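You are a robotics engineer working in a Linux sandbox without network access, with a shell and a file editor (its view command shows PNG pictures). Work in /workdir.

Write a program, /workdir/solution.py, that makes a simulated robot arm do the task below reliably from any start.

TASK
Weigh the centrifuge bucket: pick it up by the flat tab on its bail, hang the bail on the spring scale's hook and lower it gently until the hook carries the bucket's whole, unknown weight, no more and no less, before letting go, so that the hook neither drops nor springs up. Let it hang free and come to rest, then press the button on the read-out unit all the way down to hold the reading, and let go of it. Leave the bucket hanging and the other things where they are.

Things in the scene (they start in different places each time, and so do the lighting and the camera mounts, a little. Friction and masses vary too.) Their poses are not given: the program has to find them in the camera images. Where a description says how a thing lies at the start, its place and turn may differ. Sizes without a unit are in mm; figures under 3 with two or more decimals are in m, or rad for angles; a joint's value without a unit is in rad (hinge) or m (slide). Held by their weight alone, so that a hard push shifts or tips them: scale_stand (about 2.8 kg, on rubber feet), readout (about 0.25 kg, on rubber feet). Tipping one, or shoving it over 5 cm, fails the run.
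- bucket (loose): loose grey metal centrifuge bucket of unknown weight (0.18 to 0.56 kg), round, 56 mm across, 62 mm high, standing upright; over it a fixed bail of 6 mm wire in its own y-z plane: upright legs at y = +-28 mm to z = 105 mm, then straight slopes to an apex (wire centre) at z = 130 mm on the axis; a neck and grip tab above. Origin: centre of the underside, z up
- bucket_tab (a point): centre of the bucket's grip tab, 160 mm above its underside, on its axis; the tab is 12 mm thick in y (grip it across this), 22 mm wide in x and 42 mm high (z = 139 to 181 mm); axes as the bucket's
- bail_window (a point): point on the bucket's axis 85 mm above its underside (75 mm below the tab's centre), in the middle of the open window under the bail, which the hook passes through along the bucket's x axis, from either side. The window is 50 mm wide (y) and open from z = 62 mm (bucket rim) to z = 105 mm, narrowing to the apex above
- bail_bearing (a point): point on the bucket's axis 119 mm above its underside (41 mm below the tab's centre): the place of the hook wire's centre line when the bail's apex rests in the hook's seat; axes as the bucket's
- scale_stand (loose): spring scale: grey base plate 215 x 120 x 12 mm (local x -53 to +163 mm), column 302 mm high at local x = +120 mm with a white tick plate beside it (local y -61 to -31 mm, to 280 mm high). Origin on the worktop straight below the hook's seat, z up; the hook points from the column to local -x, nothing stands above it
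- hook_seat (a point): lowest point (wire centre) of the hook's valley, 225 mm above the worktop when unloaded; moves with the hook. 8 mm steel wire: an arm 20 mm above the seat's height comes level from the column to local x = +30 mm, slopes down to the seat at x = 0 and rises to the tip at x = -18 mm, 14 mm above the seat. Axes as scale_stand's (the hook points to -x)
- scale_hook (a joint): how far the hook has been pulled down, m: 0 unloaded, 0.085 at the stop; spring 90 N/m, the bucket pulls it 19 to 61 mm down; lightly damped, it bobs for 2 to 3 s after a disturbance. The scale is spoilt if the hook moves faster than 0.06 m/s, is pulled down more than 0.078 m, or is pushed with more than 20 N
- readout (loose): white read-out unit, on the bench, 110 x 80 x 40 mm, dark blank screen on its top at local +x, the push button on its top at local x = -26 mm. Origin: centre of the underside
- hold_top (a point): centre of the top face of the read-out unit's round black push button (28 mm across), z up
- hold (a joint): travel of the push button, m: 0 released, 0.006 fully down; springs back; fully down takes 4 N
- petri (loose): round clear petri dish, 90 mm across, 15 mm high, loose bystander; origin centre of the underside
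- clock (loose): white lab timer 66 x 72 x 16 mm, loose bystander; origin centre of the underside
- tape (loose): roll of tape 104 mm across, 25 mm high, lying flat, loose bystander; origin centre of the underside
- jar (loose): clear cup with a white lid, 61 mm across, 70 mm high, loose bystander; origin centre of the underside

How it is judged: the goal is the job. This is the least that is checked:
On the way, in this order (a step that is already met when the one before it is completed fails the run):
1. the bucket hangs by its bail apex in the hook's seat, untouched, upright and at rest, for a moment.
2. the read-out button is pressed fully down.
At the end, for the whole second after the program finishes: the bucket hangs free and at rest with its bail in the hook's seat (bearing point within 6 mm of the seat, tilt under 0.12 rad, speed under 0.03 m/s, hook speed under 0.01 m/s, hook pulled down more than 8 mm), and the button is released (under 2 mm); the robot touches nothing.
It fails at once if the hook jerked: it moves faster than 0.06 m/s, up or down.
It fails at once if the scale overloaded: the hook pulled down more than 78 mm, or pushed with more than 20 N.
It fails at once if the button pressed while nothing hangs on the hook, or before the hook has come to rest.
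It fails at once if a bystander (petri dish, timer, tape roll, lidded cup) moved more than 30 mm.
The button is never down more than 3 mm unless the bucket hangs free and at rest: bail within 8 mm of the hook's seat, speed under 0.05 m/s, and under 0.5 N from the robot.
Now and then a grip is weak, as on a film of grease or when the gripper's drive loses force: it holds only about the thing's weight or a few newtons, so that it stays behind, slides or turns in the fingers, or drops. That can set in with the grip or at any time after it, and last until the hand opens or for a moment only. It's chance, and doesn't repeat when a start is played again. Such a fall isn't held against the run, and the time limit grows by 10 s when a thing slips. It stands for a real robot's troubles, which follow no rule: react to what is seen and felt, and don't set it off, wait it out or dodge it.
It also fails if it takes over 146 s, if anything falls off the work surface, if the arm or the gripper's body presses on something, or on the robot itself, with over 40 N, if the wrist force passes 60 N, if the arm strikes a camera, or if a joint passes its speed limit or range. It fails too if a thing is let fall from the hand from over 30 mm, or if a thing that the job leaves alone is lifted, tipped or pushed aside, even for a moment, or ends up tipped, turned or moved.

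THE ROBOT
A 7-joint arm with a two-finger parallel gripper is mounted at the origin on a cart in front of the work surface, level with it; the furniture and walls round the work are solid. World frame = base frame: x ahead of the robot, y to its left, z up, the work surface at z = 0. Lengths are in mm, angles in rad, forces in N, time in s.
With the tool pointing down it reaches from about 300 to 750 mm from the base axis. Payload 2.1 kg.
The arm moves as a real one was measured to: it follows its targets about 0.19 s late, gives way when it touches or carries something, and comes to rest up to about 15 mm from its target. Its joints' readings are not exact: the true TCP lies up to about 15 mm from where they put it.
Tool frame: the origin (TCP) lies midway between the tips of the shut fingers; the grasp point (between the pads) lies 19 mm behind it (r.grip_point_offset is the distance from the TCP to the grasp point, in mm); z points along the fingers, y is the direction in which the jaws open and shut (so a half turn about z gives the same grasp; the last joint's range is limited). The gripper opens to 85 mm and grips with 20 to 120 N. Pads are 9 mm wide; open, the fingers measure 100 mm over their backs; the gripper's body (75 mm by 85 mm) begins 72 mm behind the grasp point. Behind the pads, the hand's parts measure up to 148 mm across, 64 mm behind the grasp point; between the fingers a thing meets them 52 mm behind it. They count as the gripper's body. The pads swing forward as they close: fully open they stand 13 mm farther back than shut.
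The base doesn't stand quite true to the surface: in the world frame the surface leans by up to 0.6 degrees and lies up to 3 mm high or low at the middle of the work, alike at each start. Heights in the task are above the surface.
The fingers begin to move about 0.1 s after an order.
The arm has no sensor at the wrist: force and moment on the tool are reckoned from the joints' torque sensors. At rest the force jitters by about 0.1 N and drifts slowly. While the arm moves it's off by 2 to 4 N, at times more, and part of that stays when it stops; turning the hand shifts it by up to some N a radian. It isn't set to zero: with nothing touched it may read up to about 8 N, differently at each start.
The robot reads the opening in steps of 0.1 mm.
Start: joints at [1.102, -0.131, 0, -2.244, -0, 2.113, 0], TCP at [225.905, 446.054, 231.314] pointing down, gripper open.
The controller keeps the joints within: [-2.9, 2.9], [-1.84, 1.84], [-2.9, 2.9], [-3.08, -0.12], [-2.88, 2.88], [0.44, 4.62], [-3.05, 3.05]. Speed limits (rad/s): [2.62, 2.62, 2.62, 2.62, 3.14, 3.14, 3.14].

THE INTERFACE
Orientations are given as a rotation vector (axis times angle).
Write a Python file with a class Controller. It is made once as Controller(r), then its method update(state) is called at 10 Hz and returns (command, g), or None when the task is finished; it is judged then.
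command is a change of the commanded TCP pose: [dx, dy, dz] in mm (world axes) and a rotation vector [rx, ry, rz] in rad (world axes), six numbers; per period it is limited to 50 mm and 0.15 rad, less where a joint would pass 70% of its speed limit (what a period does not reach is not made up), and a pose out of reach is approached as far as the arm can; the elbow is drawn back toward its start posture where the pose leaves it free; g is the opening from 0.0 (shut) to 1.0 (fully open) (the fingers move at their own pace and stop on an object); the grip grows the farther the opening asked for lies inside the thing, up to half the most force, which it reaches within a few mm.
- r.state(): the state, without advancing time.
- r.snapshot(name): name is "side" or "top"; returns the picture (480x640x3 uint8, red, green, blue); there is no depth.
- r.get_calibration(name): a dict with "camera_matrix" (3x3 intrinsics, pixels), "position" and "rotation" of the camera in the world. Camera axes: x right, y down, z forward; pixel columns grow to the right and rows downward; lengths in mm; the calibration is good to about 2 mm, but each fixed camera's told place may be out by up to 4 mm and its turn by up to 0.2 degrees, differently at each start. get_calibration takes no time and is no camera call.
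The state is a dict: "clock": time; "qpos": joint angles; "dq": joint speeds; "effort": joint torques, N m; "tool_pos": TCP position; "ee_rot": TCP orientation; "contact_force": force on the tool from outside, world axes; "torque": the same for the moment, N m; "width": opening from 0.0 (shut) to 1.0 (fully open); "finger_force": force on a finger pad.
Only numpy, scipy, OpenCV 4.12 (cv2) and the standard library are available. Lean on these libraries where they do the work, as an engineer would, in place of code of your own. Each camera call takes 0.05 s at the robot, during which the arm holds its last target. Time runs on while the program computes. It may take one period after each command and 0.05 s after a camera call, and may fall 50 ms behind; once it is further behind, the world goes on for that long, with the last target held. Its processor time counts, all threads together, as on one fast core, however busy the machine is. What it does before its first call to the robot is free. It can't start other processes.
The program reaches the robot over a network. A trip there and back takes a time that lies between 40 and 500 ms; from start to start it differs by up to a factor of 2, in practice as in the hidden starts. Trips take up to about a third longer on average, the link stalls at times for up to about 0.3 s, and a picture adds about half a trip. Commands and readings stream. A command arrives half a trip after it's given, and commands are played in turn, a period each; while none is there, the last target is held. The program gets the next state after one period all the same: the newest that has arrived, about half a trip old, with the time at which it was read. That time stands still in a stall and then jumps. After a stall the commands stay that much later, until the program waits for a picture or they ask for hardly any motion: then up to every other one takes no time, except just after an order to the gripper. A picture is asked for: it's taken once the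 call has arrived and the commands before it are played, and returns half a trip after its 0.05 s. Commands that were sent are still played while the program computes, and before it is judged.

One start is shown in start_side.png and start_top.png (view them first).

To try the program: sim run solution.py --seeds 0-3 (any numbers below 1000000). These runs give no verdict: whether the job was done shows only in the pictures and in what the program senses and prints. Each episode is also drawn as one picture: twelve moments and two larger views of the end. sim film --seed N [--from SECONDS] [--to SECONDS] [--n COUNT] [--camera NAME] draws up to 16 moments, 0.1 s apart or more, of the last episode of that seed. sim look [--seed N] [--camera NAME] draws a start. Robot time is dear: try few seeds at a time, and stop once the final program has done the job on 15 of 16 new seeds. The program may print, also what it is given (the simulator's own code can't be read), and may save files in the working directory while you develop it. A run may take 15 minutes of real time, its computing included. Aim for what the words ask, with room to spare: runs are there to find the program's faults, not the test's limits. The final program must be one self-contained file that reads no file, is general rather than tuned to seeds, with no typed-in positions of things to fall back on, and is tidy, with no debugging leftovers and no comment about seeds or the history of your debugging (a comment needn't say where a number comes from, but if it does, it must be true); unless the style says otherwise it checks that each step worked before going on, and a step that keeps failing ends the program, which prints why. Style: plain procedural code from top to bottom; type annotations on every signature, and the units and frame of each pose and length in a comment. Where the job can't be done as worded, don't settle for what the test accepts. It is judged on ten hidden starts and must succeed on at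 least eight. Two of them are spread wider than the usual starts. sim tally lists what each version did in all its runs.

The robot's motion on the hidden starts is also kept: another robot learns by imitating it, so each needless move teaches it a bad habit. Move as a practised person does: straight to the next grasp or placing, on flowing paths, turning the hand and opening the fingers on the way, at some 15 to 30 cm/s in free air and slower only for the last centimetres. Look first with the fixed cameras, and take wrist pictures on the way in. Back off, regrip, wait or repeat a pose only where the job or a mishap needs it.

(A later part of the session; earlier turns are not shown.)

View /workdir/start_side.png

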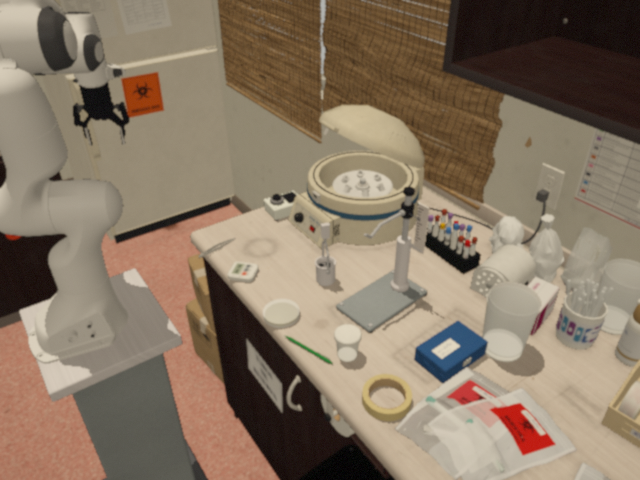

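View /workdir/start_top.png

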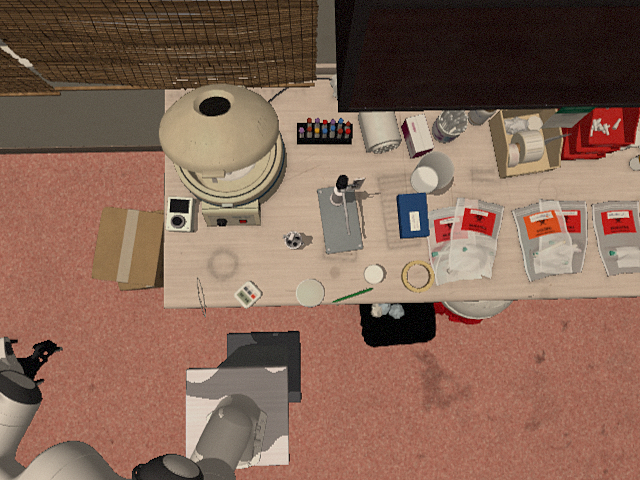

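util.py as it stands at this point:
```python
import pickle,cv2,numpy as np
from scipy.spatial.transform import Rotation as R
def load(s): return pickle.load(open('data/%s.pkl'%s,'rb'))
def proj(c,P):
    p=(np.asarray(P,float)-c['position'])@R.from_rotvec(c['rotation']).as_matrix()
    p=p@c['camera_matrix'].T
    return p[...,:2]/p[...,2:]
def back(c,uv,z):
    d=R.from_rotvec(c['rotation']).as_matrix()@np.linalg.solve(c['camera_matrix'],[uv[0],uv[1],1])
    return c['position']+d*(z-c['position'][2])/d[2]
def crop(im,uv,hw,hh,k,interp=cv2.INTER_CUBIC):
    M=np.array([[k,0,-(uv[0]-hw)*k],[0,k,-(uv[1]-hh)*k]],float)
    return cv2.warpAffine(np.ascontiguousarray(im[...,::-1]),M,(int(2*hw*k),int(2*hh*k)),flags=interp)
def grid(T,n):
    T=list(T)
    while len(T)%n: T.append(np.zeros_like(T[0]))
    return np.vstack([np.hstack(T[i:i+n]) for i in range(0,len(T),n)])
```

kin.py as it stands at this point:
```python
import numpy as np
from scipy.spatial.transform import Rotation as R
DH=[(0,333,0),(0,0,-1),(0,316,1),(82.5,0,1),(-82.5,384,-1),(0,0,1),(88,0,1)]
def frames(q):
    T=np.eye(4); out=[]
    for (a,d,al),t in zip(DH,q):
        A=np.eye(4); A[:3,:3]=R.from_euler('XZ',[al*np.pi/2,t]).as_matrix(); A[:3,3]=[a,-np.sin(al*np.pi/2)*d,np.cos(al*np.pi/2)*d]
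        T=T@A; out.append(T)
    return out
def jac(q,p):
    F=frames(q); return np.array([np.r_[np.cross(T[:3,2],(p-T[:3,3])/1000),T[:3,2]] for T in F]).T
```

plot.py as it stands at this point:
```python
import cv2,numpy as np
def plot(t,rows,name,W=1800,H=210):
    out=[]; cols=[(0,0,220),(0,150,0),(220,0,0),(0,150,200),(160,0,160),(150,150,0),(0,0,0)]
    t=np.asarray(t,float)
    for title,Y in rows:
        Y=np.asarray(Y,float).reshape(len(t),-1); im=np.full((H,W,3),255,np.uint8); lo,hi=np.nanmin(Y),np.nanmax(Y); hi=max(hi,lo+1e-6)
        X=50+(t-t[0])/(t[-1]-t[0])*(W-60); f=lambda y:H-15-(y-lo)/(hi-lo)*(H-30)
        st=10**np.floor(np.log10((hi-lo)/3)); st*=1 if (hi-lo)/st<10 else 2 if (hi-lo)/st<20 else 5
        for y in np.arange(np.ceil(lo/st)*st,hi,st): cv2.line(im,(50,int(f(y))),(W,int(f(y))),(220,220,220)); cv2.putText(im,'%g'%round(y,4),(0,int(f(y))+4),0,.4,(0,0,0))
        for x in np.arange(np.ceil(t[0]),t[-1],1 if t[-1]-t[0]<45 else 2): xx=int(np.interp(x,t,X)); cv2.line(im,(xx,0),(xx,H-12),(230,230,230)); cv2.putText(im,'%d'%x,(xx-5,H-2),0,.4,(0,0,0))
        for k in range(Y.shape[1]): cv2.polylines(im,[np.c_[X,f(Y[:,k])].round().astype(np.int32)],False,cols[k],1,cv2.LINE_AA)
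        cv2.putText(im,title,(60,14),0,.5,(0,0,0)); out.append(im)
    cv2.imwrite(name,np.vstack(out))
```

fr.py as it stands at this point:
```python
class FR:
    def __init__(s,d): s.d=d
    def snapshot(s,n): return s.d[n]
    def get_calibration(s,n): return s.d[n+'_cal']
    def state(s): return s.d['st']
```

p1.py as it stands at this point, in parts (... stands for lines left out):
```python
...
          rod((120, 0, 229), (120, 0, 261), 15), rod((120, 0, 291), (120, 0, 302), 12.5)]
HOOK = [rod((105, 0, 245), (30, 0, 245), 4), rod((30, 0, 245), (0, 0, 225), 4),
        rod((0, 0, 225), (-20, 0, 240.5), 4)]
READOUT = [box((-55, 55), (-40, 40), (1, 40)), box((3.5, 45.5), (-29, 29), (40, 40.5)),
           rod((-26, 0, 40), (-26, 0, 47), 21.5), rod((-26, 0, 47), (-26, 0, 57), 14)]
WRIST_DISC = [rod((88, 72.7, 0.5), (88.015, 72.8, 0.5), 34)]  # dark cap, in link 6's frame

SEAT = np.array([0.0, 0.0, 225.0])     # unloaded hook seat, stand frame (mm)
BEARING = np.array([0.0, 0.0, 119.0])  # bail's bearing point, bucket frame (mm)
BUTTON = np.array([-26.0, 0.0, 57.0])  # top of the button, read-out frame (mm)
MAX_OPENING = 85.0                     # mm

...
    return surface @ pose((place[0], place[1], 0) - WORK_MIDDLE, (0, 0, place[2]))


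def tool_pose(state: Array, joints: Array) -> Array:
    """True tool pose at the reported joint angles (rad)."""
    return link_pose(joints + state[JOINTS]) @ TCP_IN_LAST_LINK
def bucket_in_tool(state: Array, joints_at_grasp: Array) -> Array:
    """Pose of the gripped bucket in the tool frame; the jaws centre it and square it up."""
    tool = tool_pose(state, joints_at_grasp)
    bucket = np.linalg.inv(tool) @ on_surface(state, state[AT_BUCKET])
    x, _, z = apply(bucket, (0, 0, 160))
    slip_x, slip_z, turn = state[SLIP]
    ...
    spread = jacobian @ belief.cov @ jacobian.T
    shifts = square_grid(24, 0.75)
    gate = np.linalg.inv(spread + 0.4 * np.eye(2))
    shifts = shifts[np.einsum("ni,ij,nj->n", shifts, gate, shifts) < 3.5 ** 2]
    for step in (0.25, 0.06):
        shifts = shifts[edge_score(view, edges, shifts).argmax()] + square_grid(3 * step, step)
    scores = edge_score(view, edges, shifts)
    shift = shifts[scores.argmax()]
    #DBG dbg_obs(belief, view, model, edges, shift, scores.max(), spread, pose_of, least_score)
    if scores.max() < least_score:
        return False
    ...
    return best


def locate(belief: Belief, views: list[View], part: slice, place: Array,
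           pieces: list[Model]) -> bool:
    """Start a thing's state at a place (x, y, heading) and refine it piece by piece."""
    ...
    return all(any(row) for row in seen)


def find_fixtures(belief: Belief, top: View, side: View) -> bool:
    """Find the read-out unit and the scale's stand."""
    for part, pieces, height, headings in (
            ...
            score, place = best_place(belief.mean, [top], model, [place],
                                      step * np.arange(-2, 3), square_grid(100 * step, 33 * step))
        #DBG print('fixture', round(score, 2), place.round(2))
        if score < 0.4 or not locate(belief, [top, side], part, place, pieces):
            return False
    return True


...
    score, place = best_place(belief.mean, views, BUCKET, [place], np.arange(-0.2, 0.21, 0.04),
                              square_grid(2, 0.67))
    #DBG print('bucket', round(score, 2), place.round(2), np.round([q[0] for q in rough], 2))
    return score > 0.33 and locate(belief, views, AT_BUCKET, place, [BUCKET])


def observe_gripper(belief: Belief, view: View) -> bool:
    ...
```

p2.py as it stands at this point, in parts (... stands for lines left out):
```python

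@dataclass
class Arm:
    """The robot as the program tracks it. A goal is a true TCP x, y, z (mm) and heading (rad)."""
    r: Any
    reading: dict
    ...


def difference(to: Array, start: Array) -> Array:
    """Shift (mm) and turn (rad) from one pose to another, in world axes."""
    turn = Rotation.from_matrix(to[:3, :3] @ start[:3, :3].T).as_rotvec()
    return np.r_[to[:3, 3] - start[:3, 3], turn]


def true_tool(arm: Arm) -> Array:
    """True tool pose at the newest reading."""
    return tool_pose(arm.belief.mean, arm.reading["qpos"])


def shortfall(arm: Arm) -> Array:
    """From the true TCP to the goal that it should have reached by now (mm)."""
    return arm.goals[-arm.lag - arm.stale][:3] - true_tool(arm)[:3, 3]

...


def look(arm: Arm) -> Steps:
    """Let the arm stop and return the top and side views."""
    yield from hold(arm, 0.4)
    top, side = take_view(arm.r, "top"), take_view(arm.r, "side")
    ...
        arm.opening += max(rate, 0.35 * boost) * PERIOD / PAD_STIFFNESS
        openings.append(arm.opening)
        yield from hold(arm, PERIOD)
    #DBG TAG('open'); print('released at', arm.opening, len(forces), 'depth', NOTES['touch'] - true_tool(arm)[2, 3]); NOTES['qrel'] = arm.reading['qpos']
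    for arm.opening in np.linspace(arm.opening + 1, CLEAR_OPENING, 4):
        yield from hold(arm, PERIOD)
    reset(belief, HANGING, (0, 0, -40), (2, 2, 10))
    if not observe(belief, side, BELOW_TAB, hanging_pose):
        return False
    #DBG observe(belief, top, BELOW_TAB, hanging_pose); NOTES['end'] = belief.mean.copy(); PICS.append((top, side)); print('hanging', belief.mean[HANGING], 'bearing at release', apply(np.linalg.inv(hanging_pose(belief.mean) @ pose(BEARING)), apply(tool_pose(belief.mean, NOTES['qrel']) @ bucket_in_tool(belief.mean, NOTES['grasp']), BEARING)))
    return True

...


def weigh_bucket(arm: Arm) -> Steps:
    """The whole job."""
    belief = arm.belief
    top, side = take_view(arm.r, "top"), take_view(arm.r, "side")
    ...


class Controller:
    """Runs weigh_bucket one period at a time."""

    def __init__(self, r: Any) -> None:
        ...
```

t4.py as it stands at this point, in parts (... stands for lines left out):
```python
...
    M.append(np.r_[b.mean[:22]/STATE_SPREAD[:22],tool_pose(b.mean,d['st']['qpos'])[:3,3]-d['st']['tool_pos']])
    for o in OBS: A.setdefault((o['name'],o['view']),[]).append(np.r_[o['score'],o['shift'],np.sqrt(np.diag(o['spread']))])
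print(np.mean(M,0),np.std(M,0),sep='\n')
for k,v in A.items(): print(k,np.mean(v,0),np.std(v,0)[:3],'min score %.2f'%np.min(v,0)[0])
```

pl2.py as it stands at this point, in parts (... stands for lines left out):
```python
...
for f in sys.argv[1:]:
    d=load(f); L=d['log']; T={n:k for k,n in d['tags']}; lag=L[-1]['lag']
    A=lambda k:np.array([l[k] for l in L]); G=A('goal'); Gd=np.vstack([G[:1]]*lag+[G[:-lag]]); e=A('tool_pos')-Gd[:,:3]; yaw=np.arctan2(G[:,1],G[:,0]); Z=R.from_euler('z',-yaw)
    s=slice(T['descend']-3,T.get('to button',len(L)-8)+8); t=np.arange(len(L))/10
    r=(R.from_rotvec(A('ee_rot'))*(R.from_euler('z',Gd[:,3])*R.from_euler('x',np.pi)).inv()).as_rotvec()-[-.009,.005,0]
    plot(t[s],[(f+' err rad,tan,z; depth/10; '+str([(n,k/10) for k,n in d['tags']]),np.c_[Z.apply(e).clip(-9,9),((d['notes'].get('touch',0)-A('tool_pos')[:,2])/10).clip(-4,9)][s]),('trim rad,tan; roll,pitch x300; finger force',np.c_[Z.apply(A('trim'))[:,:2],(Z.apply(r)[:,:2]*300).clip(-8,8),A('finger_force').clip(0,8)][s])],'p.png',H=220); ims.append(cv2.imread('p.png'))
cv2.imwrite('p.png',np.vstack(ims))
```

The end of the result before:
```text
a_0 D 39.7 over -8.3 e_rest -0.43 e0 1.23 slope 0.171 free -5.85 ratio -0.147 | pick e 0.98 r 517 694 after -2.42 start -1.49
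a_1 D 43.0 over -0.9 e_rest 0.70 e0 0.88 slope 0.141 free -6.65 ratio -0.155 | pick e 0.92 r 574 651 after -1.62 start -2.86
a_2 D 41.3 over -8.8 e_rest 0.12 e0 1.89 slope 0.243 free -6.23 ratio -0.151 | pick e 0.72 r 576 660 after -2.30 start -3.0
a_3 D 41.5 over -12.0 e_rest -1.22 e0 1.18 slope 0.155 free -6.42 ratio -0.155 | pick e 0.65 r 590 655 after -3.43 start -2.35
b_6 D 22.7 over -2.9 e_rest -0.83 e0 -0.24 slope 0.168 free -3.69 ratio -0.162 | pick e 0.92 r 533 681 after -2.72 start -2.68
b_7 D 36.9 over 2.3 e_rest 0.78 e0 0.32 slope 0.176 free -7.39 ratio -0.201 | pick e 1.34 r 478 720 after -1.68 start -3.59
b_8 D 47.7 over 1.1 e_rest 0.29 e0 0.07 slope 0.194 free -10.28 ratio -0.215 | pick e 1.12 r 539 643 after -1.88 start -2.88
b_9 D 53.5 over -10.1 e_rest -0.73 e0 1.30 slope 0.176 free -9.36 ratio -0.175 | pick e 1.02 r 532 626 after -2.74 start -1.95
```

```bash
cd /workdir; python3 - <<'E'
import pickle
exec(open('p1.py').read())
np.set_printoptions(suppress=True,linewidth=250,precision=1)
for s in (6,7,8,9):
    d=pickle.load(open('data/b_%d.pkl'%s,'rb')); L=d['log']; T={n:k for k,n in d['tags']}; x=d['notes']['end']; Ti=np.linalg.inv(on_surface(x,x[AT_READOUT]))
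    l=L[T['press']+6:T['press']+28]; print(np.array([apply(Ti,q['tool_pos'])[2] for q in l])); print(np.array([q['contact_force'][2]-l[0]['contact_force'][2] for q in l])); print(np.array([q['finger_force'] for q in l]),l[0]['width']*85,'\n')
E
sim film --seed 7 --from 34.5 --to 38 --n 4 --camera side
```

```text
[77.9 77.9 77.5 76.4 74.2 71.5 68.2 65.2 62.3 60.8 59.7 58.5 57.3 57.3 57.2 57.1 57.1 57.1 57.1 57.1 57.1 57.1]
[ 0.   0.2  0.8  1.   0.4  1.6  1.7  1.8  1.1  2.6  4.2  5.5 12.  12.3 12.8 14.2 15.7 16.2 16.1 16.1 15.9 16.1]
[0.  0.  0.  0.  0.  0.  0.  0.  0.8 1.2 1.4 1.7 5.5 5.2 5.5 6.2 6.7 7.1 7.1 7.1 7.1 7.1] 0.0 

[78.6 78.1 76.5 74.1 70.9 67.3 64.2 61.7 60.2 59.3 58.2 56.8 56.4 56.4 56.3 56.3 56.3 56.3 56.3 56.3 56.3 56.3]
[ 0.  -0.1  0.6  0.8  1.9  1.2  0.9  2.4  2.9  3.2  3.4  4.2 10.  10.1 10.2 10.9 11.1 11.1 11.1 11.1 11.1 11.2]
[0.  0.  0.  0.  0.  0.  0.  0.8 1.1 1.3 1.5 1.9 4.9 4.9 4.9 5.1 5.3 5.3 5.3 5.3 5.3 5.3] 0.0 

[77.7 77.2 75.7 73.5 70.5 66.9 63.8 61.4 60.1 59.1 57.9 56.6 56.6 56.5 56.4 56.4 56.4 56.4 56.4 56.4 56.4 56.4]
[ 0.   1.5  0.2  0.2  0.  -1.4 -1.6  1.2  1.9  2.2  3.2 10.   9.8 11.6 12.6 13.2 13.7 13.4 13.5 13.2 13.5 13.7]
[0.  0.  0.  0.  0.  0.  0.  0.9 1.2 1.4 1.7 5.7 5.2 6.1 6.6 6.8 6.9 6.9 6.9 6.9 6.9 6.9] 0.0 

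[78.2 78.2 78.1 77.5 75.7 73.  70.  66.4 63.4 60.9 59.5 58.4 57.2 55.7 55.7 55.6 55.5 55.5 55.5 55.5 55.5 55.5]
[ 0.  -0.1  0.3  0.2  0.1  0.7  0.9  2.2  2.5  3.5  4.4  3.5  4.4 10.7 11.5 13.4 14.9 15.4 15.5 15.2 15.1 15.1]
[0.  0.  0.  0.  0.  0.  0.  0.  0.  0.8 1.1 1.3 1.6 5.2 5.  5.9 6.5 6.7 6.8 6.8 6.8 6.8] 0.0 

picture: /workdir/pics/part_0_7.png
```

```bash
cd /workdir; python3 - <<'E'
from util import *; from kin import *; from plot import plot
np.set_printoptions(suppress=True,precision=3,linewidth=200)
L,P=load('exp1'); L=[l for l in L if l['clock']>36]; tau=np.array([l['effort'] for l in L])
for back_ in (0,50,100,150,170,191,210,250):
    JF=np.array([jac(l['qpos'],l['tool_pos']-R.from_rotvec(l['ee_rot']).apply([0,0,back_])).T@np.r_[l['contact_force'],l['torque']] for l in L]); print(back_,np.diff(tau+JF,axis=0).std(0))
rows=[];N=170
for f in ('b_6','b_7','b_8','b_9','a_0','a_3'):
    d=load(f); L=d['log']; T={n:k for k,n in d['tags']}; lag=L[-1]['lag']
    A=lambda k:np.array([l[k] for l in L]); Rm=R.from_rotvec(A('rrot' if 'rrot' in L[0] else 'ee_rot')); w=np.c_[Rm.inv().apply(A('contact_force')),Rm.inv().apply(A('torque'))]
    dep=d['notes']['touch']-A('tool_pos')[:,2]; k0=T['thread']+np.argmax(dep[T['thread']:]>-7)
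    inc=np.vstack([np.diff(w[:T['close']],axis=0),np.diff(w[T['thread']:k0],axis=0)]); base=w[k0-10:k0].mean(0)
    p=np.array([0,0,.215]); B=np.vstack([np.eye(3),np.cross(p,np.eye(3)).T]); S=inc.T@inc/len(inc)+.2**2*np.outer(B[:,2],B[:,2])
    Wt=np.linalg.solve(S,B[:,:2]).T; C=np.linalg.inv(Wt@B[:,:2]); dz=-.09*dep.clip(0); dz[T['open']-10:]=.09*d['notes']['end'][36]
    Fl=(w-base-dz[:,None]*B[:,2])@(C@Wt).T; print(f,np.sqrt(np.diag(C))); s=np.arange(k0-15,k0-15+N).clip(0,T['to button']+4)
    rows.append((f,np.c_[Fl,(w-base)[:,:2]][s].clip(-6,6)))
plot(np.arange(N)/10,rows,'p.png',H=250)
E
```

View /workdir/p.png

```text
0 [0.06  0.159 0.067 0.161 0.082 0.102 0.042]
50 [0.06  0.15  0.066 0.152 0.067 0.087 0.042]
100 [0.06  0.143 0.066 0.144 0.054 0.075 0.042]
150 [0.06  0.138 0.066 0.14  0.045 0.068 0.042]
170 [0.06  0.137 0.066 0.138 0.044 0.066 0.042]
191 [0.06  0.136 0.067 0.138 0.043 0.065 0.042]
210 [0.06  0.136 0.067 0.138 0.044 0.065 0.042]
250 [0.06  0.137 0.068 0.139 0.049 0.069 0.042]
b_6 [0.34  0.386]
b_7 [0.152 0.152]
b_8 [0.107 0.119]
b_9 [0.108 0.104]
a_0 [0.198 0.427]
a_3 [0.118 0.105]
```

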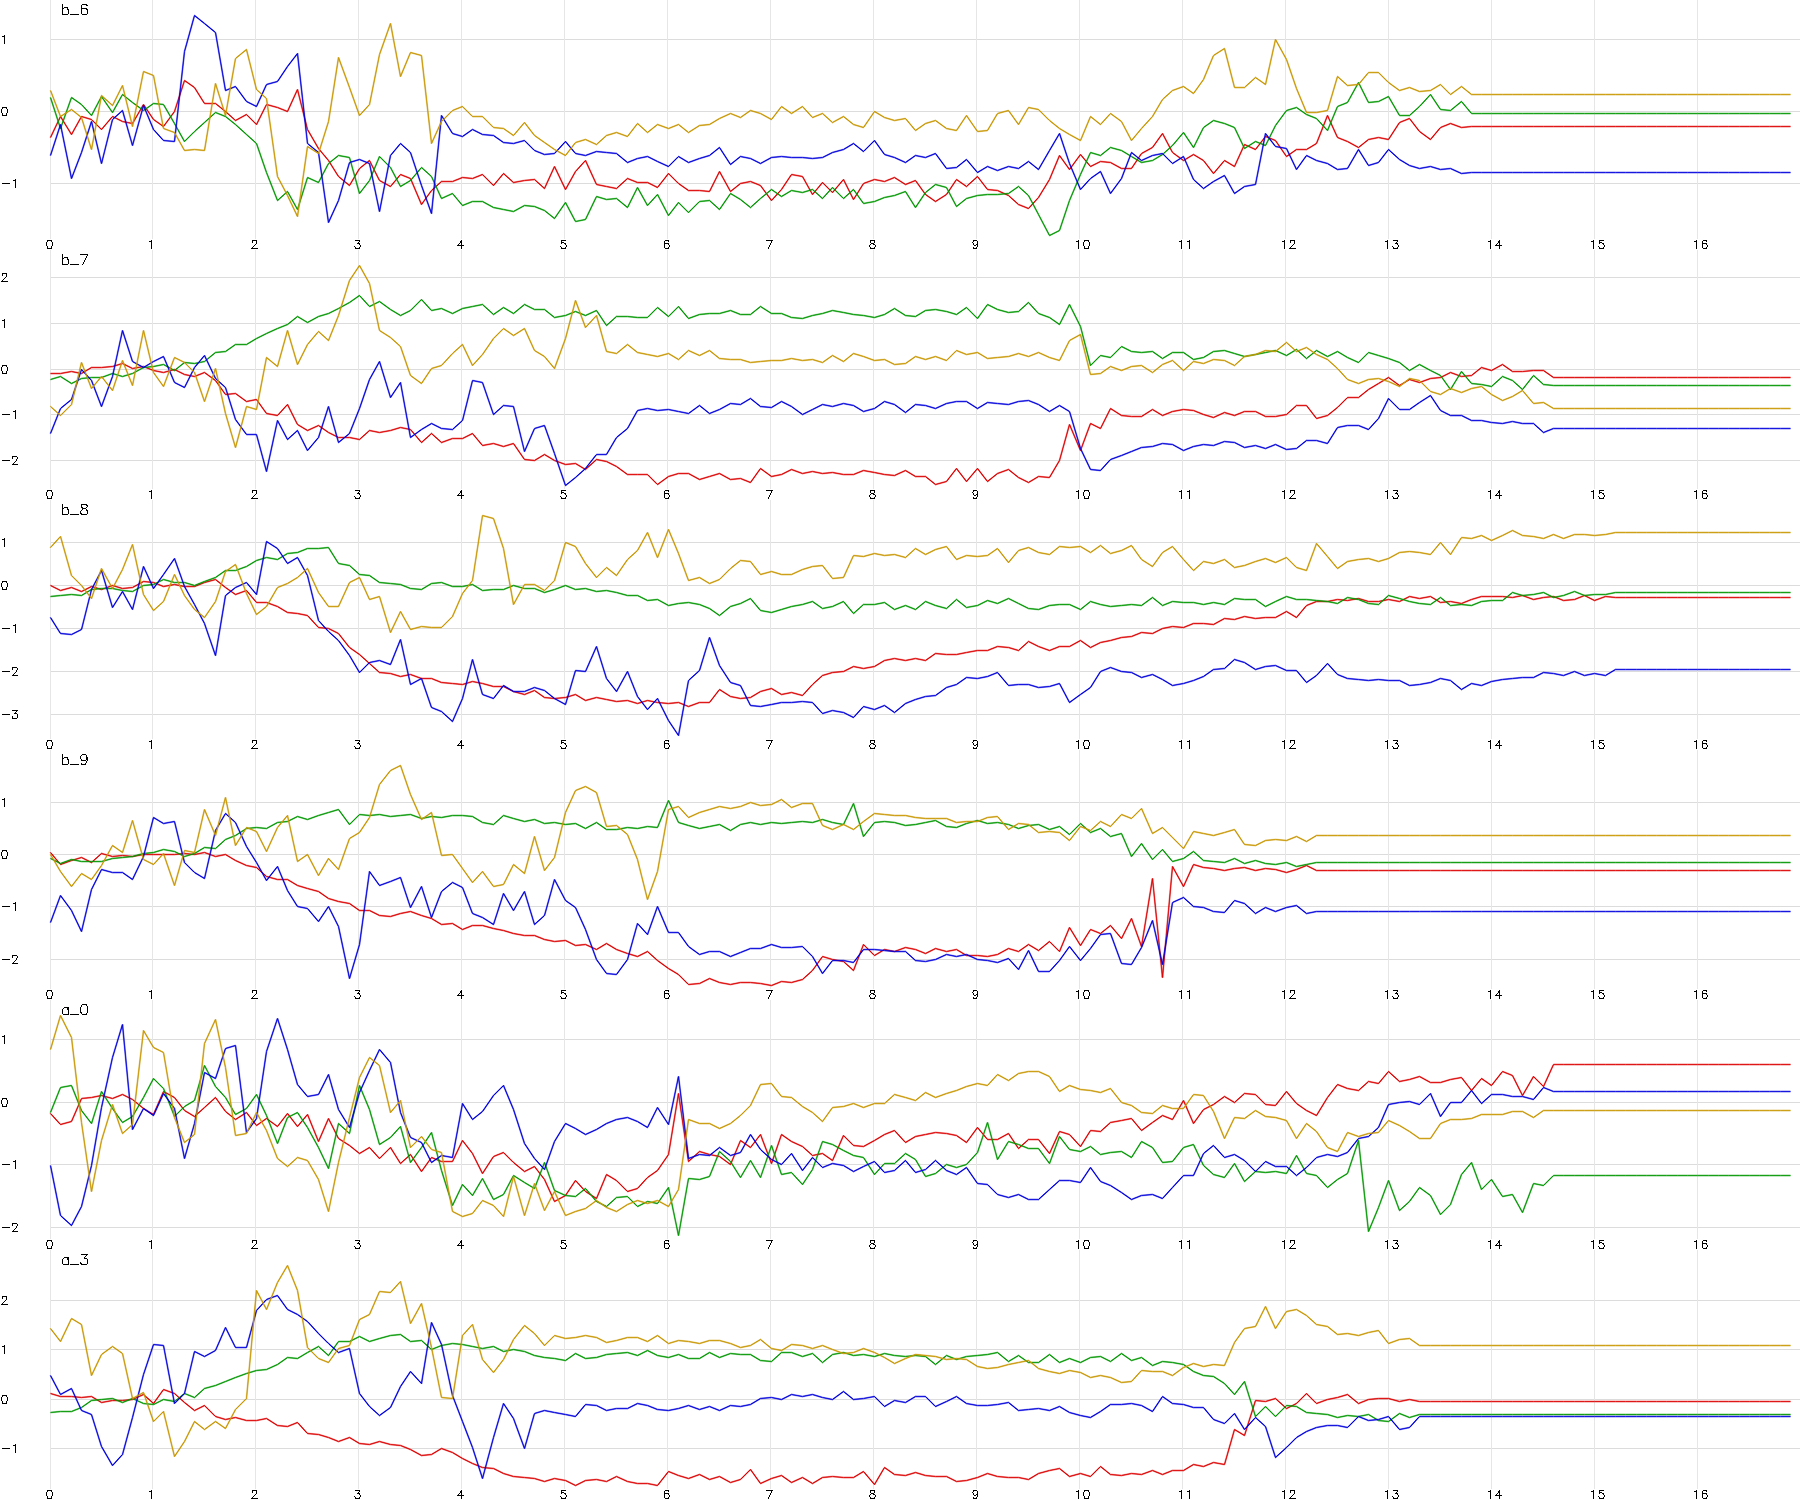

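```bash
cd /workdir; python3 - <<'E'
s=open('p1.py').read()
s=s.replace("rod((-26, 0, 40), (-26, 0, 47), 21.5), rod((-26, 0, 47), (-26, 0, 57), 14)","rod((-26, 0, 40), (-26, 0, 50), 21), rod((-26, 0, 50), (-26, 0, 62), 14)")
s=s.replace("BUTTON = np.array([-26.0, 0.0, 57.0])","BUTTON = np.array([-26.0, 0.0, 62.5])")
a=s.index("HOOK = ["); b=s.index("READOUT = [")
s=s[:a]+s[b:]
s=s.replace('''    shifts = shifts[np.einsum("ni,ij,nj->n", shifts, gate, shifts) < 3.5 ** 2]
    for step in (0.25, 0.06):
        shifts = shifts[edge_score(view, edges, shifts).argmax()] + square_grid(3 * step, step)
    scores = edge_score(view, edges, shifts)
    shift = shifts[scores.argmax()]
''','''    surprise = np.einsum("ni,ij,nj->n", shifts, gate, shifts)
    shifts, surprise = shifts[surprise < 14], surprise[surprise < 14]
    shift = shifts[(edge_score(view, edges, shifts) - 0.01 * surprise).argmax()]
    for spacing in (0.25, 0.06):
        shifts = shift + square_grid(3 * spacing, spacing)
        scores = edge_score(view, edges, shifts)
        shift = shifts[scores.argmax()]
''')
a=s.index("def locate("); b=s.index("def find_fixtures")
s=s[:a]+s[b:]
s=s.replace('''        if score < 0.4 or not locate(belief, [top, side], part, place, pieces):
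            return False
''','''        if score < 0.45:
            return False
        reset(belief, part, place, (4, 4, 0.008))
        for view in (top, side):
            for piece in pieces:
                observe(belief, view, piece, lambda s: on_surface(s, s[part]))
''')
s=s.replace('''    return score > 0.33 and locate(belief, views, AT_BUCKET, place, [BUCKET])
''','''    if score < 0.37:
        return False
    reset(belief, AT_BUCKET, place, (1.2, 1.2, 0.05))
    for view in views:
        observe(belief, view, BUCKET, standing_pose)
    return True
''')
s=s.replace('''def tool_pose(''','''def standing_pose(state: Array) -> Array:
    """Pose of the bucket when it stands on the bench."""
    return on_surface(state, state[AT_BUCKET])


def hanging_pose(state: Array) -> Array:
    """Pose of the bucket when it hangs on the hook."""
    return on_surface(state, state[AT_STAND]) @ pose(SEAT + state[HANGING] - BEARING)


def tool_pose(''',1)
s=s.replace("np.linalg.inv(tool) @ on_surface(state, state[AT_BUCKET])","np.linalg.inv(tool) @ standing_pose(state)")
open('p1.py','w').write(s)
E
cat > p2.py <<'E'

# ---------------------------------------------------------------- motion

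PERIOD = 0.1          # s
TRAVEL_SPEED = 260.0  # mm/s

Leg = tuple[Array, float]  # goal and speed (mm/s)


@dataclass
class Arm:
    """The robot as the program tracks it. A goal is a true TCP x, y, z (mm) and heading (rad)."""
    r: Any
    reading: dict
    sent: Array                   # commanded tool pose
    goals: list[Array]            # the goal of each period so far
    belief: Belief = field(default_factory=Belief)
    opening: float = MAX_OPENING  # commanded (mm)
    misread: Array = field(default_factory=lambda: np.zeros(6))  # reported less true (mm, rad)
    trim: Array = field(default_factory=lambda: np.zeros(2))     # x, y against friction (mm)
    lag: int = 7                  # periods from a command to the reading that shows it
    stale: int = 0                # periods for which the reading has not been renewed
    loaded: bool = False          # the tab should be between the fingers


def goal_pose(arm: Arm, goal: Array) -> Array:
    """True pose of the tool at a goal, pointing square at the surface."""
    lean = np.r_[arm.belief.mean[SURFACE][1:], 0]
    return pose(goal[:3], lean) @ pose(rotvec=(0, 0, goal[3])) @ pose(rotvec=(np.pi, 0, 0))


def difference(to: Array, start: Array) -> Array:
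    """Shift (mm) and turn (rad) from one pose to another, in world axes."""
    turn = Rotation.from_matrix(to[:3, :3] @ start[:3, :3].T).as_rotvec()
    return np.r_[to[:3, 3] - start[:3, 3], turn]


def true_tool(arm: Arm) -> Array:
    """True tool pose at the newest reading."""
    return tool_pose(arm.belief.mean, arm.reading["qpos"])


def shortfall(arm: Arm) -> Array:
    """From the true TCP to the goal that it should have reached by now (mm)."""
    return arm.goals[-arm.lag - arm.stale][:3] - true_tool(arm)[:3, 3]


def finger_gap(arm: Arm) -> float:
    """Measured opening (mm)."""
    return arm.reading["width"] * MAX_OPENING


def step(arm: Arm, goal: Array) -> Steps:
    """Command a goal for one period."""
    if arm.loaded and finger_gap(arm) < 6:
        raise Mishap("the tab slid out of the fingers")
    reported = pose(arm.reading["tool_pos"], arm.reading["ee_rot"])
    arm.misread += 0.4 * (difference(reported, true_tool(arm)) - arm.misread)
    target = goal_pose(arm, goal)
    target[:3, 3] += arm.misread[:3] + np.r_[arm.trim, 0]
    target[:3, :3] = pose(rotvec=arm.misread[3:])[:3, :3] @ target[:3, :3]
    command = difference(target, arm.sent)
    arm.sent = target
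    arm.goals.append(goal)
    yield command


def hold(arm: Arm, periods: int) -> Steps:
    """Keep the present goal."""
    for _ in range(periods):
        yield from step(arm, arm.goals[-1])


def path(start: Array, legs: list[Leg]) -> Array:
    """Goals for each period along the legs, with rounded corners and ends."""
    corners = np.array([start] + [goal for goal, _ in legs])
    moves = np.diff(corners, axis=0)
    durations = np.maximum(np.linalg.norm(moves[:, :3], axis=1) / [speed for _, speed in legs],
                           np.abs(moves[:, 3]) / 1.1)
    times = np.r_[0, np.cumsum(durations + 1e-6)]
    ticks = np.arange(-PERIOD, times[-1] + 3 * PERIOD, PERIOD)
    goals = np.array([np.interp(ticks, times, column) for column in corners.T]).T
    return uniform_filter1d(goals, 5, axis=0, mode="nearest")


def move(arm: Arm, legs: list[Leg]) -> Steps:
    """Follow the legs in one flowing motion."""
    for goal in path(arm.goals[-1], legs):
        yield from step(arm, goal)


def polar_offset(goal: Array, outward: float, leftward: float) -> Array:
    """World x, y of an offset along and across the line from the base to a goal (mm)."""
    x, y = goal[:2] / np.linalg.norm(goal[:2])
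    return np.array([outward * x - leftward * y, outward * y + leftward * x])


def on_plumb_line(arm: Arm) -> bool:
    """Whether the newest reading is fresh and was made well into a vertical motion."""
    recent = np.array(arm.goals[-arm.lag - 3:])
    return not arm.stale and bool(np.ptp(recent[:, :2], axis=0).max() < 1.5)


def steer(arm: Arm) -> None:
    """Trim away a share of the arm's level error."""
    arm.trim = np.clip(arm.trim + 0.5 / arm.lag * shortfall(arm)[:2], -15, 15)


def look(arm: Arm) -> Steps:
    """Let the arm stop and return the top and side views."""
    yield from hold(arm, 3)
    top, side = take_view(arm.r, "top"), take_view(arm.r, "side")
    arm.reading, arm.stale = side.reading, 0
    arm.goals += [arm.goals[-1]] * arm.lag
    return top, side


# ---------------------------------------------------------------- feeling the load

SPRING = 0.09         # the scale's stiffness (N/mm)
ARM_GIVE = 1.95       # how far the arm sags under a load at the hook (mm/N)
PAD_STIFFNESS = 35.0  # finger force per mm of opening (N/mm)
BAIL_LEVER = 0.215    # from the flange, about which moments are read, to the bearing point (m)


@dataclass
class Grip:
    """What was measured with the empty hand on the way down to the tab."""
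    joints: Array  # reported angles when the fingers shut (rad)
    tare: float    # vertical force (N)
    sag: float     # how far the TCP stayed below its goal (mm)
    jitter: Array  # changes of the wrench from reading to reading


def wrench(arm: Arm) -> Array:
    """Force (N) and moment (N m) on the tool, in the tool's axes."""
    axes = pose(rotvec=arm.reading["ee_rot"])[:3, :3]
    return np.r_[arm.reading["contact_force"] @ axes, arm.reading["torque"] @ axes]


def side_load_weights(jitter: Array) -> tuple[Array, Array]:
    """Matrix from a wrench to the side force on the bail, and the wrench of 1 N of lift.

    The six channels err together, so weighting them by the covariance of their
    jitter reads a side force far better than the force channels alone do.
    """
    per_newton = np.vstack([np.eye(3), np.cross((0, 0, BAIL_LEVER), np.eye(3)).T])
    sideways, lift = per_newton[:, :2], -per_newton[:, 2]
    noise = np.cov(jitter.T) + 0.2 ** 2 * np.outer(lift, lift) + 1e-6 * np.eye(6)
    weighted = np.linalg.solve(noise, sideways).T
    return np.linalg.solve(weighted @ sideways, weighted), lift


# ---------------------------------------------------------------- the job

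GRASP_HEIGHT = 143.0   # TCP above the bucket's underside (mm): the pads cover the tab
CLEAR_OPENING = 45.0   # mm
THREAD_HEIGHT = 40.0   # bearing point's goal above the seat (mm); the loaded arm hangs 10 lower
STAND_OFF = 52.0       # bail in front of the seat before it passes over the tip (mm)
LOWERING_SPEED = 13.0  # mm/s
ATTEMPTS = 4


def survey(arm: Arm) -> None:
    """Find the things and the hand in the fixed cameras, and time the link."""
    for _ in range(2):
        asked = arm.r.state()["clock"]
        top, side = take_view(arm.r, "top"), take_view(arm.r, "side")
        trip = ((side.reading["clock"] - asked) / 2 - 0.05) / 1.5
        arm.lag = round((np.clip(trip, 0.04, 0.6) + 0.36) / PERIOD)
        arm.belief = Belief()
        #DBG print('trip', trip, arm.lag)
        if find_fixtures(arm.belief, top, side) and find_bucket(arm.belief, top, side):
            if any([observe_gripper(arm.belief, view) for view in (side, top)]):
                return
    raise Failure("the bucket, the scale, the read-out unit or the hand is not to be seen")


def pick_up(arm: Arm) -> Steps:
    """Go down over the tab and grip it. Returns the Grip."""
    #DBG TAG('approach')
    state = arm.belief.mean
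    between = (arm.goals[-1][3] + 3 * state[AT_STAND][2]) / 4
    turn = state[AT_BUCKET][2] = nearest_half_turn(state[AT_BUCKET][2], between)
    grasp = np.r_[apply(standing_pose(state), (0, 0, GRASP_HEIGHT)), turn]
    legs = [(grasp + (0, 0, height, 0), speed)
            for height, speed in ((90, TRAVEL_SPEED), (50, 140), (25, 60), (0, 28))]
    arm.opening = CLEAR_OPENING
    arm.trim = polar_offset(grasp, 3.6, 1.5)  # what friction takes on the way down
    goals = path(arm.goals[-1], legs)
    wrenches, forces = [], []
    for index, goal in enumerate([*goals, *[grasp] * arm.lag]):
        if index >= len(goals):
            arm.opening += (16 - CLEAR_OPENING) / arm.lag
        yield from step(arm, goal)
        if not arm.stale:
            wrenches.append(wrench(arm))
        if on_plumb_line(arm) and goal[2] < grasp[2] + 50:
            forces.append(arm.reading["contact_force"][2])
            steer(arm)
    #DBG TAG('close')
    yield from shut_on_tab(arm)
    #DBG print('grip', finger_gap(arm), arm.reading['finger_force'], 'short', shortfall(arm), 'tare', np.mean(forces), len(forces))
    arm.loaded = True
    return Grip(arm.reading["qpos"], float(np.mean(forces)), shortfall(arm)[2],
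                np.diff(wrenches, axis=0))


def shut_on_tab(arm: Arm) -> Steps:
    """Shut the fingers, anew if the grip comes out weak."""
    for _ in range(3):
        for opening in (13, 11, 0):
            arm.opening = opening
            yield from hold(arm, 1)
        for waited in range(2 * arm.lag + 3):
            yield from hold(arm, 1)
            if waited >= arm.lag - 2 and arm.reading["finger_force"] > 35:
                break
        if not 8 < finger_gap(arm) < 14:
            raise Mishap("the fingers missed the tab")
        if arm.reading["finger_force"] > 35:
            return
        arm.opening = 25
        yield from hold(arm, 4)
    raise Mishap("the grip stays weak")


def hook_goal(arm: Arm, grip: Grip, offset: Numbers) -> Array:
    """Goal that puts the bearing point at an offset from the unloaded seat (stand frame, mm)."""
    state = arm.belief.mean
    stand = on_surface(state, state[AT_STAND])
    tool = goal_pose(arm, np.r_[0, 0, 0, heading(stand)])
    bearing = apply(tool @ bucket_in_tool(state, grip.joints), BEARING)
    return np.r_[apply(stand, SEAT + offset) - bearing, heading(stand)]


def carry_to_hook(arm: Arm, grip: Grip) -> Steps:
    """Bring the bucket in front of the hook and measure how it now sits in the hand."""
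    #DBG TAG('carry')
    belief = arm.belief
    reset(belief, SLIP, 0, (1.5, 9, 0.025))
    stand = on_surface(belief.mean, belief.mean[AT_STAND])
    x, y, _ = apply(np.linalg.inv(stand), arm.goals[-1][:3])
    legs = [(arm.goals[-1] + (0, 0, 85, 0), 150)]
    if x > -STAND_OFF:
        beside_tip = (-STAND_OFF, np.clip(y, -60, 60), THREAD_HEIGHT)
        legs.append((hook_goal(arm, grip, beside_tip), TRAVEL_SPEED))
    legs.append((hook_goal(arm, grip, (-STAND_OFF, 0, THREAD_HEIGHT)), 200))
    yield from move(arm, legs)
    for _ in range(3):
        top, side = yield from look(arm)
        observe_hand(belief, top, side)
        if observe(belief, side, BELOW_TAB, lambda s: tool_pose(s, side.reading["qpos"])
                   @ bucket_in_tool(s, grip.joints)):
            #DBG NOTES['grasp'] = grip.joints; print('in tool', bucket_in_tool(belief.mean, grip.joints)[:3, 3], 'slip', belief.mean[SLIP] * [1, 1, 100], 'sag', shortfall(arm))
            return
        reset(belief, SLIP, (0, 10, 0), (4, 10, 0.08))
    yield from hold(arm, 1)
    raise Failure("the fingers hold something, but the bucket is not seen below them")


def thread_hook(arm: Arm, grip: Grip) -> Steps:
    """Pass the bail over the tip and sink toward the seat. Returns the wrenches read meanwhile."""
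    #DBG TAG('thread')
    over_seat = hook_goal(arm, grip, (0, 0, THREAD_HEIGHT))
    seated = hook_goal(arm, grip, (0, 0, 0))
    arm.trim = polar_offset(seated, 6.0, -2.0)  # what friction and the load take on the way down
    wrenches = []
    for goal in path(arm.goals[-1], [(over_seat, 80), (seated - (0, 0, 15, 0), LOWERING_SPEED)]):
        yield from step(arm, goal)
        if not arm.stale:
            wrenches.append(wrench(arm))
        if on_plumb_line(arm) and goal[2] < over_seat[2] - 10:
            steer(arm)
        if true_tool(arm)[2, 3] < seated[2] + 6:
            return np.array(wrenches)
    raise Mishap("the bail does not go down to the hook's seat")


def load_spring(arm: Arm, grip: Grip, free_wrenches: Array) -> Steps:
    """Lower until the spring carries the whole weight, giving way to any side force.

    The weight is the spring's pull plus the load still in the hand. That load
    is read from the force and, more finely once at rest, from the arm's sag.
    """
    #DBG TAG('load')
    touch = hook_goal(arm, grip, (0, 0, 0))[2]
    unloaded_sag = grip.sag + 0.4  # mm; friction holds the arm up a little less out here
    weights, lift = side_load_weights(np.vstack([grip.jitter, np.diff(free_wrenches, axis=0)]))
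    untouched = free_wrenches[-10:].mean(axis=0)
    by_force = []

    def spring_pull() -> float:
        return SPRING * max(touch - true_tool(arm)[2, 3], 0)

    def balance_height(trust_in_sag: float) -> float:
        by_sag = spring_pull() + (shortfall(arm)[2] - unloaded_sag) / ARM_GIVE
        weight = trust_in_sag * by_sag + (1 - trust_in_sag) * np.mean(by_force)
        #DBG NOTES.setdefault('est', []).append((by_sag, np.mean(by_force), spring_pull(), shortfall(arm)[2]))
        return touch - np.clip(weight, 1.2, 5.8) / SPRING + unloaded_sag

    def sink(drop: float) -> Steps:
        if not arm.stale:
            side_force = weights @ (wrench(arm) - untouched - spring_pull() * lift)
            arm.trim += 0.7 / arm.lag * true_tool(arm)[:2, :2] @ side_force.clip(-2, 2)
        arm.trim += polar_offset(arm.goals[-1], -0.04 * drop, 0)  # unloaded, the arm reaches out
        yield from step(arm, arm.goals[-1] - (0, 0, drop, 0))

    while not by_force or arm.goals[-1][2] > balance_height(0.5) + 5:
        by_force.append(spring_pull() + grip.tare - arm.reading["contact_force"][2])
        yield from sink(LOWERING_SPEED * PERIOD)
    #DBG TAG('feel')
    yield from hold(arm, arm.lag + 3)
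    height = balance_height(0.8)
    #DBG NOTES.update(touch=touch, gsag=grip.sag); print('by sag, force, pull, sag', np.array(NOTES['est'][-1]), 'to go', arm.goals[-1][2] - height)
    while arm.goals[-1][2] > height + 0.4:
        yield from sink(0.8)
    if spring_pull() < 0.5:
        raise Mishap("the hook does not take the weight")


def hand_over(arm: Arm) -> Steps:
    """Ease the grip so slowly that the last of the load slides onto the hook, then open."""
    #DBG TAG('ease')
    arm.loaded = False
    arm.opening = 11.8  # mm: a light grip on the 12 mm tab
    yield from hold(arm, arm.lag + 1)
    openings = [arm.opening] * 50
    forces = []
    boost = 1.0
    while arm.opening < 30 and (len(forces) < 3 or max(forces[-3:]) > 0.04):
        forces.append(arm.reading["finger_force"])
        eased = arm.opening - openings[-arm.lag - arm.stale]
        rate = 1.6 * (forces[-1] - PAD_STIFFNESS * eased - 0.4)  # N/s
        if len(forces) > arm.lag + 3 and not arm.stale and forces[-1] < 2:
            # A tab that leans on one finger follows it, so the force falls far more slowly.
            falling = (forces[-3] - forces[-1]) / (2 * PERIOD)
            boost *= 1.3 if falling < 0.2 + 0.1 * forces[-1] else 0.8 if falling > 0.8 else 1
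            boost = float(np.clip(boost, 1, 250))
        arm.opening += max(rate, 0.35 * boost) * PERIOD / PAD_STIFFNESS
        openings.append(arm.opening)
        yield from hold(arm, 1)
    #DBG TAG('open'); print('released at', arm.opening, len(forces), 'depth', NOTES['touch'] - true_tool(arm)[2, 3]); NOTES['qrel'] = arm.reading['qpos']
    for opening in np.linspace(arm.opening + 1, CLEAR_OPENING, 4):
        arm.opening = opening
        yield from hold(arm, 1)


def button_goal(arm: Arm, height: float, turn: float) -> Array:
    """Goal with the fingertips a height (mm) above the button's top, at a heading (rad)."""
    readout = on_surface(arm.belief.mean, arm.belief.mean[AT_READOUT])
    return np.r_[apply(readout, BUTTON + (0, 0, height)), turn]


def go_to_button(arm: Arm, rise: float) -> Steps:
    """Rise (mm) and move over the button, shutting the fingers once clear of the tab."""
    #DBG TAG('to button')
    start = arm.goals[-1]
    stand = on_surface(arm.belief.mean, arm.belief.mean[AT_STAND])
    button = button_goal(arm, 0, 0)[:2]
    gaps = button - apply(stand, [(0, 0, 0), (120, 0, 0)])[:, :2]  # from hook and column
    gap = min(gaps, key=np.linalg.norm)
    # Close to the scale, the hand turns its narrow side to it.
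    turn = float(np.arctan2(gap[1], gap[0])) if np.linalg.norm(gap) < 150 else start[3]
    hover = button_goal(arm, 18, turn)
    away = button - start[:2]
    distance = np.linalg.norm(away) + 1e-6
    risen = start + (0, 0, rise, 0)
    clear = risen + np.r_[away * min(1, 90 / distance), -5, 0]
    legs = [(risen, 120), (clear, 200), (hover + (0, 0, 55, 0), TRAVEL_SPEED), (hover, 150)]
    for goal in path(start, legs):
        if np.linalg.norm(goal[:2] - start[:2]) >= min(60, distance / 2):
            arm.opening = 0
        yield from step(arm, goal)


def hangs_at_rest(arm: Arm, side: View) -> bool:
    """Whether the bucket hangs below the seat; waits until successive pictures agree."""
    belief = arm.belief
    previous = None
    for _ in range(20):
        reset(belief, HANGING, (0, 0, -40), (2.5, 2.5, 9))
        if not observe(belief, side, BELOW_TAB, hanging_pose, 0.36):
            return False
        pixel = project(belief.mean, side, hanging_pose(belief.mean)[:3, 3])
        if previous is not None and np.linalg.norm(pixel - previous) < 0.6:
            #DBG NOTES['end'] = belief.mean.copy(); 'qrel' in NOTES and print('hanging', belief.mean[HANGING], 'bearing at release', apply(np.linalg.inv(hanging_pose(belief.mean) @ pose(BEARING)), apply(tool_pose(belief.mean, NOTES['qrel']) @ bucket_in_tool(belief.mean, NOTES['grasp']), BEARING)))
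            return True
        previous, side = pixel, take_view(arm.r, "side")
    raise Failure("the bucket on the hook does not come to rest")


def recover(arm: Arm) -> Steps:
    """Let go and see where the bucket is. Returns whether it hangs on the hook after all."""
    #DBG TAG('recover')
    belief = arm.belief
    gripping = finger_gap(arm) > 6 and arm.reading["finger_force"] > 0
    if gripping and arm.loaded:
        raise Failure("the bucket is stuck between hand and hook, and letting go would drop it")
    arm.loaded = False
    arm.opening = CLEAR_OPENING
    start = arm.goals[-1]
    yield from hold(arm, 2)
    yield from move(arm, [(np.r_[start[:2], max(start[2] + 10, 215), start[3]], 150)])
    _, side = yield from look(arm)
    reset(belief, AT_BUCKET, belief.mean[AT_BUCKET], (2, 2, 0.05))
    #DBG PICS.append((_, side))
    if observe(belief, side, BUCKET, standing_pose, 0.4):
        return False

    # Draw the hand back until it hides the bench from neither camera.
    azimuth = max(np.arctan2(start[1], start[0]), -0.2)
    aside = np.array([330 * np.cos(azimuth), 330 * np.sin(azimuth), 310, start[3]])
    yield from move(arm, [(np.r_[start[:2], 310, start[3]], 150), (aside, TRAVEL_SPEED)])
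    top, side = yield from look(arm)
    #DBG PICS.append((top, side))
    if hangs_at_rest(arm, side):
        return True
    if not find_bucket(belief, top, side):
        raise Failure("the bucket neither hangs on the hook nor stands upright on the bench")
    stand = on_surface(belief.mean, belief.mean[AT_STAND])
    hook = apply(np.linalg.inv(standing_pose(belief.mean)) @ stand,
                 np.linspace((-22, 0, 235), (140, 0, 235), 20))
    if np.any((np.abs(hook[:, 0]) < 42) & (np.abs(hook[:, 1]) < 78)):
        raise Failure("the bucket stands under the hook, where the hand cannot reach it")
    return False


def press_button(arm: Arm) -> Steps:
    """Push the button to its stop, 6 mm down, and let go of it."""
    #DBG TAG('press')
    turn = arm.goals[-1][3]
    for depth in (21, 26, 30):  # mm; all but the button's travel is the arm giving way
        arm.trim += shortfall(arm)[:2]
        free = arm.reading["contact_force"][2]
        yield from move(arm, [(button_goal(arm, 5, turn), 45), (button_goal(arm, -depth, turn), 28)])
        yield from hold(arm, arm.lag)
        force = arm.reading["contact_force"][2] - free
        travel = button_goal(arm, 0, turn)[2] - true_tool(arm)[2, 3]
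        #DBG print('press', force, travel, shortfall(arm))
        yield from move(arm, [(button_goal(arm, 30, turn), 100)])
        if force > 7 and 2 < travel < 10.5:
            yield from hold(arm, arm.lag)
            if true_tool(arm)[2, 3] < button_goal(arm, 5, turn)[2]:
                raise Failure("the fingers do not come off the button")
            return
        observe_hand(arm.belief, *(yield from look(arm)))
    raise Failure("the button does not go down to its stop")


def weigh_bucket(arm: Arm) -> Steps:
    """The whole job."""
    survey(arm)
    for _ in range(ATTEMPTS):
        try:
            grip = yield from pick_up(arm)
            yield from carry_to_hook(arm, grip)
            free_wrenches = yield from thread_hook(arm, grip)
            yield from load_spring(arm, grip, free_wrenches)
            yield from hand_over(arm)
            yield from go_to_button(arm, rise=70)
            top, side = yield from look(arm)
            observe_hand(arm.belief, top, side)
            if hangs_at_rest(arm, side):
                break
            raise Mishap("the bucket is not on the hook")
        except Mishap as mishap:
            print(f"Mishap: {mishap}.")
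        if (yield from recover(arm)):
            yield from go_to_button(arm, rise=0)
            observe_hand(arm.belief, *(yield from look(arm)))
            break
    else:
        raise Failure(f"the bucket could not be hung in {ATTEMPTS} attempts")
    yield from press_button(arm)
    print(f"Done: the bucket pulls the hook down {-arm.belief.mean[HANGING][2]:.0f} mm.")


class Controller:
    """Runs weigh_bucket one period at a time."""

    def __init__(self, r: Any) -> None:
        reading = r.state()
        start = pose(reading["tool_pos"], reading["ee_rot"])
        self.arm = Arm(r, reading, start, [np.r_[start[:3, 3], heading(start)]] * 50)
        self.steps = weigh_bucket(self.arm)

    def update(self, state: dict) -> tuple[Array, float] | None:
        arm = self.arm
        if state["clock"] > arm.reading["clock"]:
            arm.reading, arm.stale = state, 0
        else:
            arm.stale = min(arm.stale + 1, 20)
        try:
            return next(self.steps), arm.opening / MAX_OPENING
        except StopIteration:
            return None
        except Failure as failure:
            print(f"Stopped: {failure}.")
            return None
E
sed -i "s/T\['descend'\]-3/T['close']-25/; s/Z.apply(A('trim'))/Z.apply(np.pad(A('trim'),((0,0),(0,1))))/" pl2.py
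cat > t4.py <<'E'
import sys,time
from util import load,grid; from fr import FR
exec(open('p1.py').read().replace('#DBG ','')+open('dbg.py').read())
np.set_printoptions(suppress=True,linewidth=200,precision=2)
A={}
for s in range(20):
    QUIET=True; OBS.clear()
    d=load(s); b=Belief(); top,side=[take_view(FR(d),n) for n in ('top','side')]
    ok=find_fixtures(b,top,side); ok2=find_bucket(b,top,side); ok3=[observe_gripper(b,v) for v in (side,top)]
    reset(b,HANGING,(0,0,-40),(2.5,2.5,9)); fp=observe(b,side,BELOW_TAB,hanging_pose,.36)
    print(s,ok,ok2,ok3,'false hang',fp,round(OBS[-1]['score'],2))
    for o in OBS: A.setdefault((o['name'],o['view']),[]).append(np.r_[o['score'],o['shift'],np.sqrt(np.diag(o['spread']))])
for k,v in A.items(): print(k,np.mean(v,0),np.std(v,0)[:3],'min score %.2f'%np.min(v,0)[0])
E
OMP_NUM_THREADS=1 python3 t4.py | grep -v fixture
```

```text
bucket 0.4 [494.5  134.     2.64] [0.36 0.31 0.37 0.3  0.19 0.3  0.24 0.2 ]
0 True True [True, True] false hang False 0.14
bucket 0.52 [539.51 163.85   0.38] [0.36 0.48 0.3  0.31 0.24 0.21 0.24 0.19]
1 True True [True, True] false hang False 0.07
bucket 0.48 [538.18 187.18   0.78] [0.41 0.34 0.34 0.35 0.31 0.25 0.2  0.21]
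2 True True [True, True] false hang False 0.06
bucket 0.52 [555.67 159.01   2.12] [0.4  0.43 0.26 0.31 0.25 0.32 0.18 0.2 ]
3 True True [True, True] false hang False 0.12
bucket 0.59 [442.18 181.51   1.61] [0.58 0.33 0.29 0.27 0.23 0.22 0.31 0.29]
4 True True [True, True] false hang False 0.13
bucket 0.51 [ 571.17 -137.      2.19] [0.45 0.35 0.31 0.21 0.24 0.27 0.22 0.25]
5 True True [True, True] false hang False 0.13
bucket 0.47 [ 515.01 -110.32    2.12] [0.33 0.39 0.29 0.29 0.22 0.2  0.18 0.18]
6 True True [True, True] false hang False 0.09
bucket 0.66 [470.34 -32.83   4.43] [0.6  0.38 0.33 0.26 0.3  0.25 0.25 0.24]
7 True True [True, True] false hang False 0.13
bucket 0.51 [533.18  -6.98   3.91] [0.43 0.37 0.29 0.3  0.21 0.24 0.27 0.24]
8 True True [True, True] false hang False 0.13
bucket 0.56 [531.01  -1.99   1.83] [0.51 0.37 0.33 0.32 0.24 0.27 0.24 0.19]
9 True True [True, True] false hang False 0.11
bucket 0.46 [612.34 153.51   0.36] [0.35 0.4  0.31 0.29 0.19 0.26 0.27 0.2 ]
10 True True [True, True] false hang False 0.09
bucket 0.55 [532.51 -24.99   4.39] [0.48 0.32 0.3  0.23 0.19 0.31 0.27 0.22]
11 True True [True, True] false hang False 0.1
bucket 0.58 [496.67  25.02   1.75] [0.5  0.36 0.32 0.3  0.25 0.21 0.29 0.23]
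12 True True [True, True] false hang False 0.11
bucket 0.52 [ 519.18 -215.98    1.95] [0.4  0.45 0.27 0.28 0.23 0.24 0.19 0.18]
13 True True [True, True] false hang False 0.1
bucket 0.5 [443.68 -19.99   1.95] [0.35 0.46 0.28 0.31 0.25 0.21 0.18 0.28]
14 True True [True, True] false hang False 0.09
bucket 0.57 [ 458.34 -154.49    3.95] [0.42 0.31 0.29 0.22 0.18 0.27 0.26 0.21]
15 True True [True, True] false hang False 0.08
bucket 0.6 [535.34  84.18   2.69] [0.45 0.34 0.3  0.21 0.23 0.27 0.23 0.27]
16 True True [True, True] false hang False 0.11
bucket 0.47 [ 530.01 -129.32    4.07] [0.36 0.33 0.34 0.27 0.27 0.18 0.22 0.26]
17 True True [True, True] false hang False 0.07
bucket 0.56 [502.35 -14.16   4.51] [0.41 0.48 0.23 0.32 0.27 0.21 0.18 0.29]
18 True True [True, True] false hang False 0.04
bucket 0.5 [ 510.84 -174.16    4.09] [0.38 0.39 0.3  0.25 0.21 0.31 0.25 0.26]
19 True True [True, True] false hang False 0.06
('READOUT', 'top') [ 0.92 -0.01  0.01  1.85  1.83] [0.05 0.03 0.04] min score 0.85
('READOUT', 'side') [ 0.7  -0.28  0.29  1.84  1.67] [0.07 1.47 1.17] min score 0.54
('PLATE', 'top') [0.77 0.02 0.09 1.51 1.48] [0.05 0.46 0.26] min score 0.68
('COLUMN', 'top') [ 0.72  0.22 -0.24  0.41  0.35] [0.07 0.58 0.43] min score 0.63
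('PLATE', 'side') [ 0.65  0.48 -0.58  0.61  0.52] [0.06 0.82 0.59] min score 0.55
('COLUMN', 'side') [ 0.6  -0.16 -0.71  0.35  0.31] [0.05 0.48 0.58] min score 0.50
('BUCKET', 'top') [0.6  0.   0.11 0.82 0.81] [0.07 0.26 0.23] min score 0.48
('BUCKET', 'side') [ 0.48  0.07 -0.07  0.43  0.33] [0.08 0.44 0.54] min score 0.32
('GRIP', 'side') [ 0.88  0.23 -0.46  0.83  0.81] [0.03 0.85 0.69] min score 0.82
('GRIP', 'top') [ 0.72 -0.31 -0.24  0.77  0.66] [0.03 0.78 0.65] min score 0.67
('BELOW_TAB', 'side') [ 0.1   0.02 -0.37  1.11  3.09] [0.03 1.26 3.  ] min score 0.04
```

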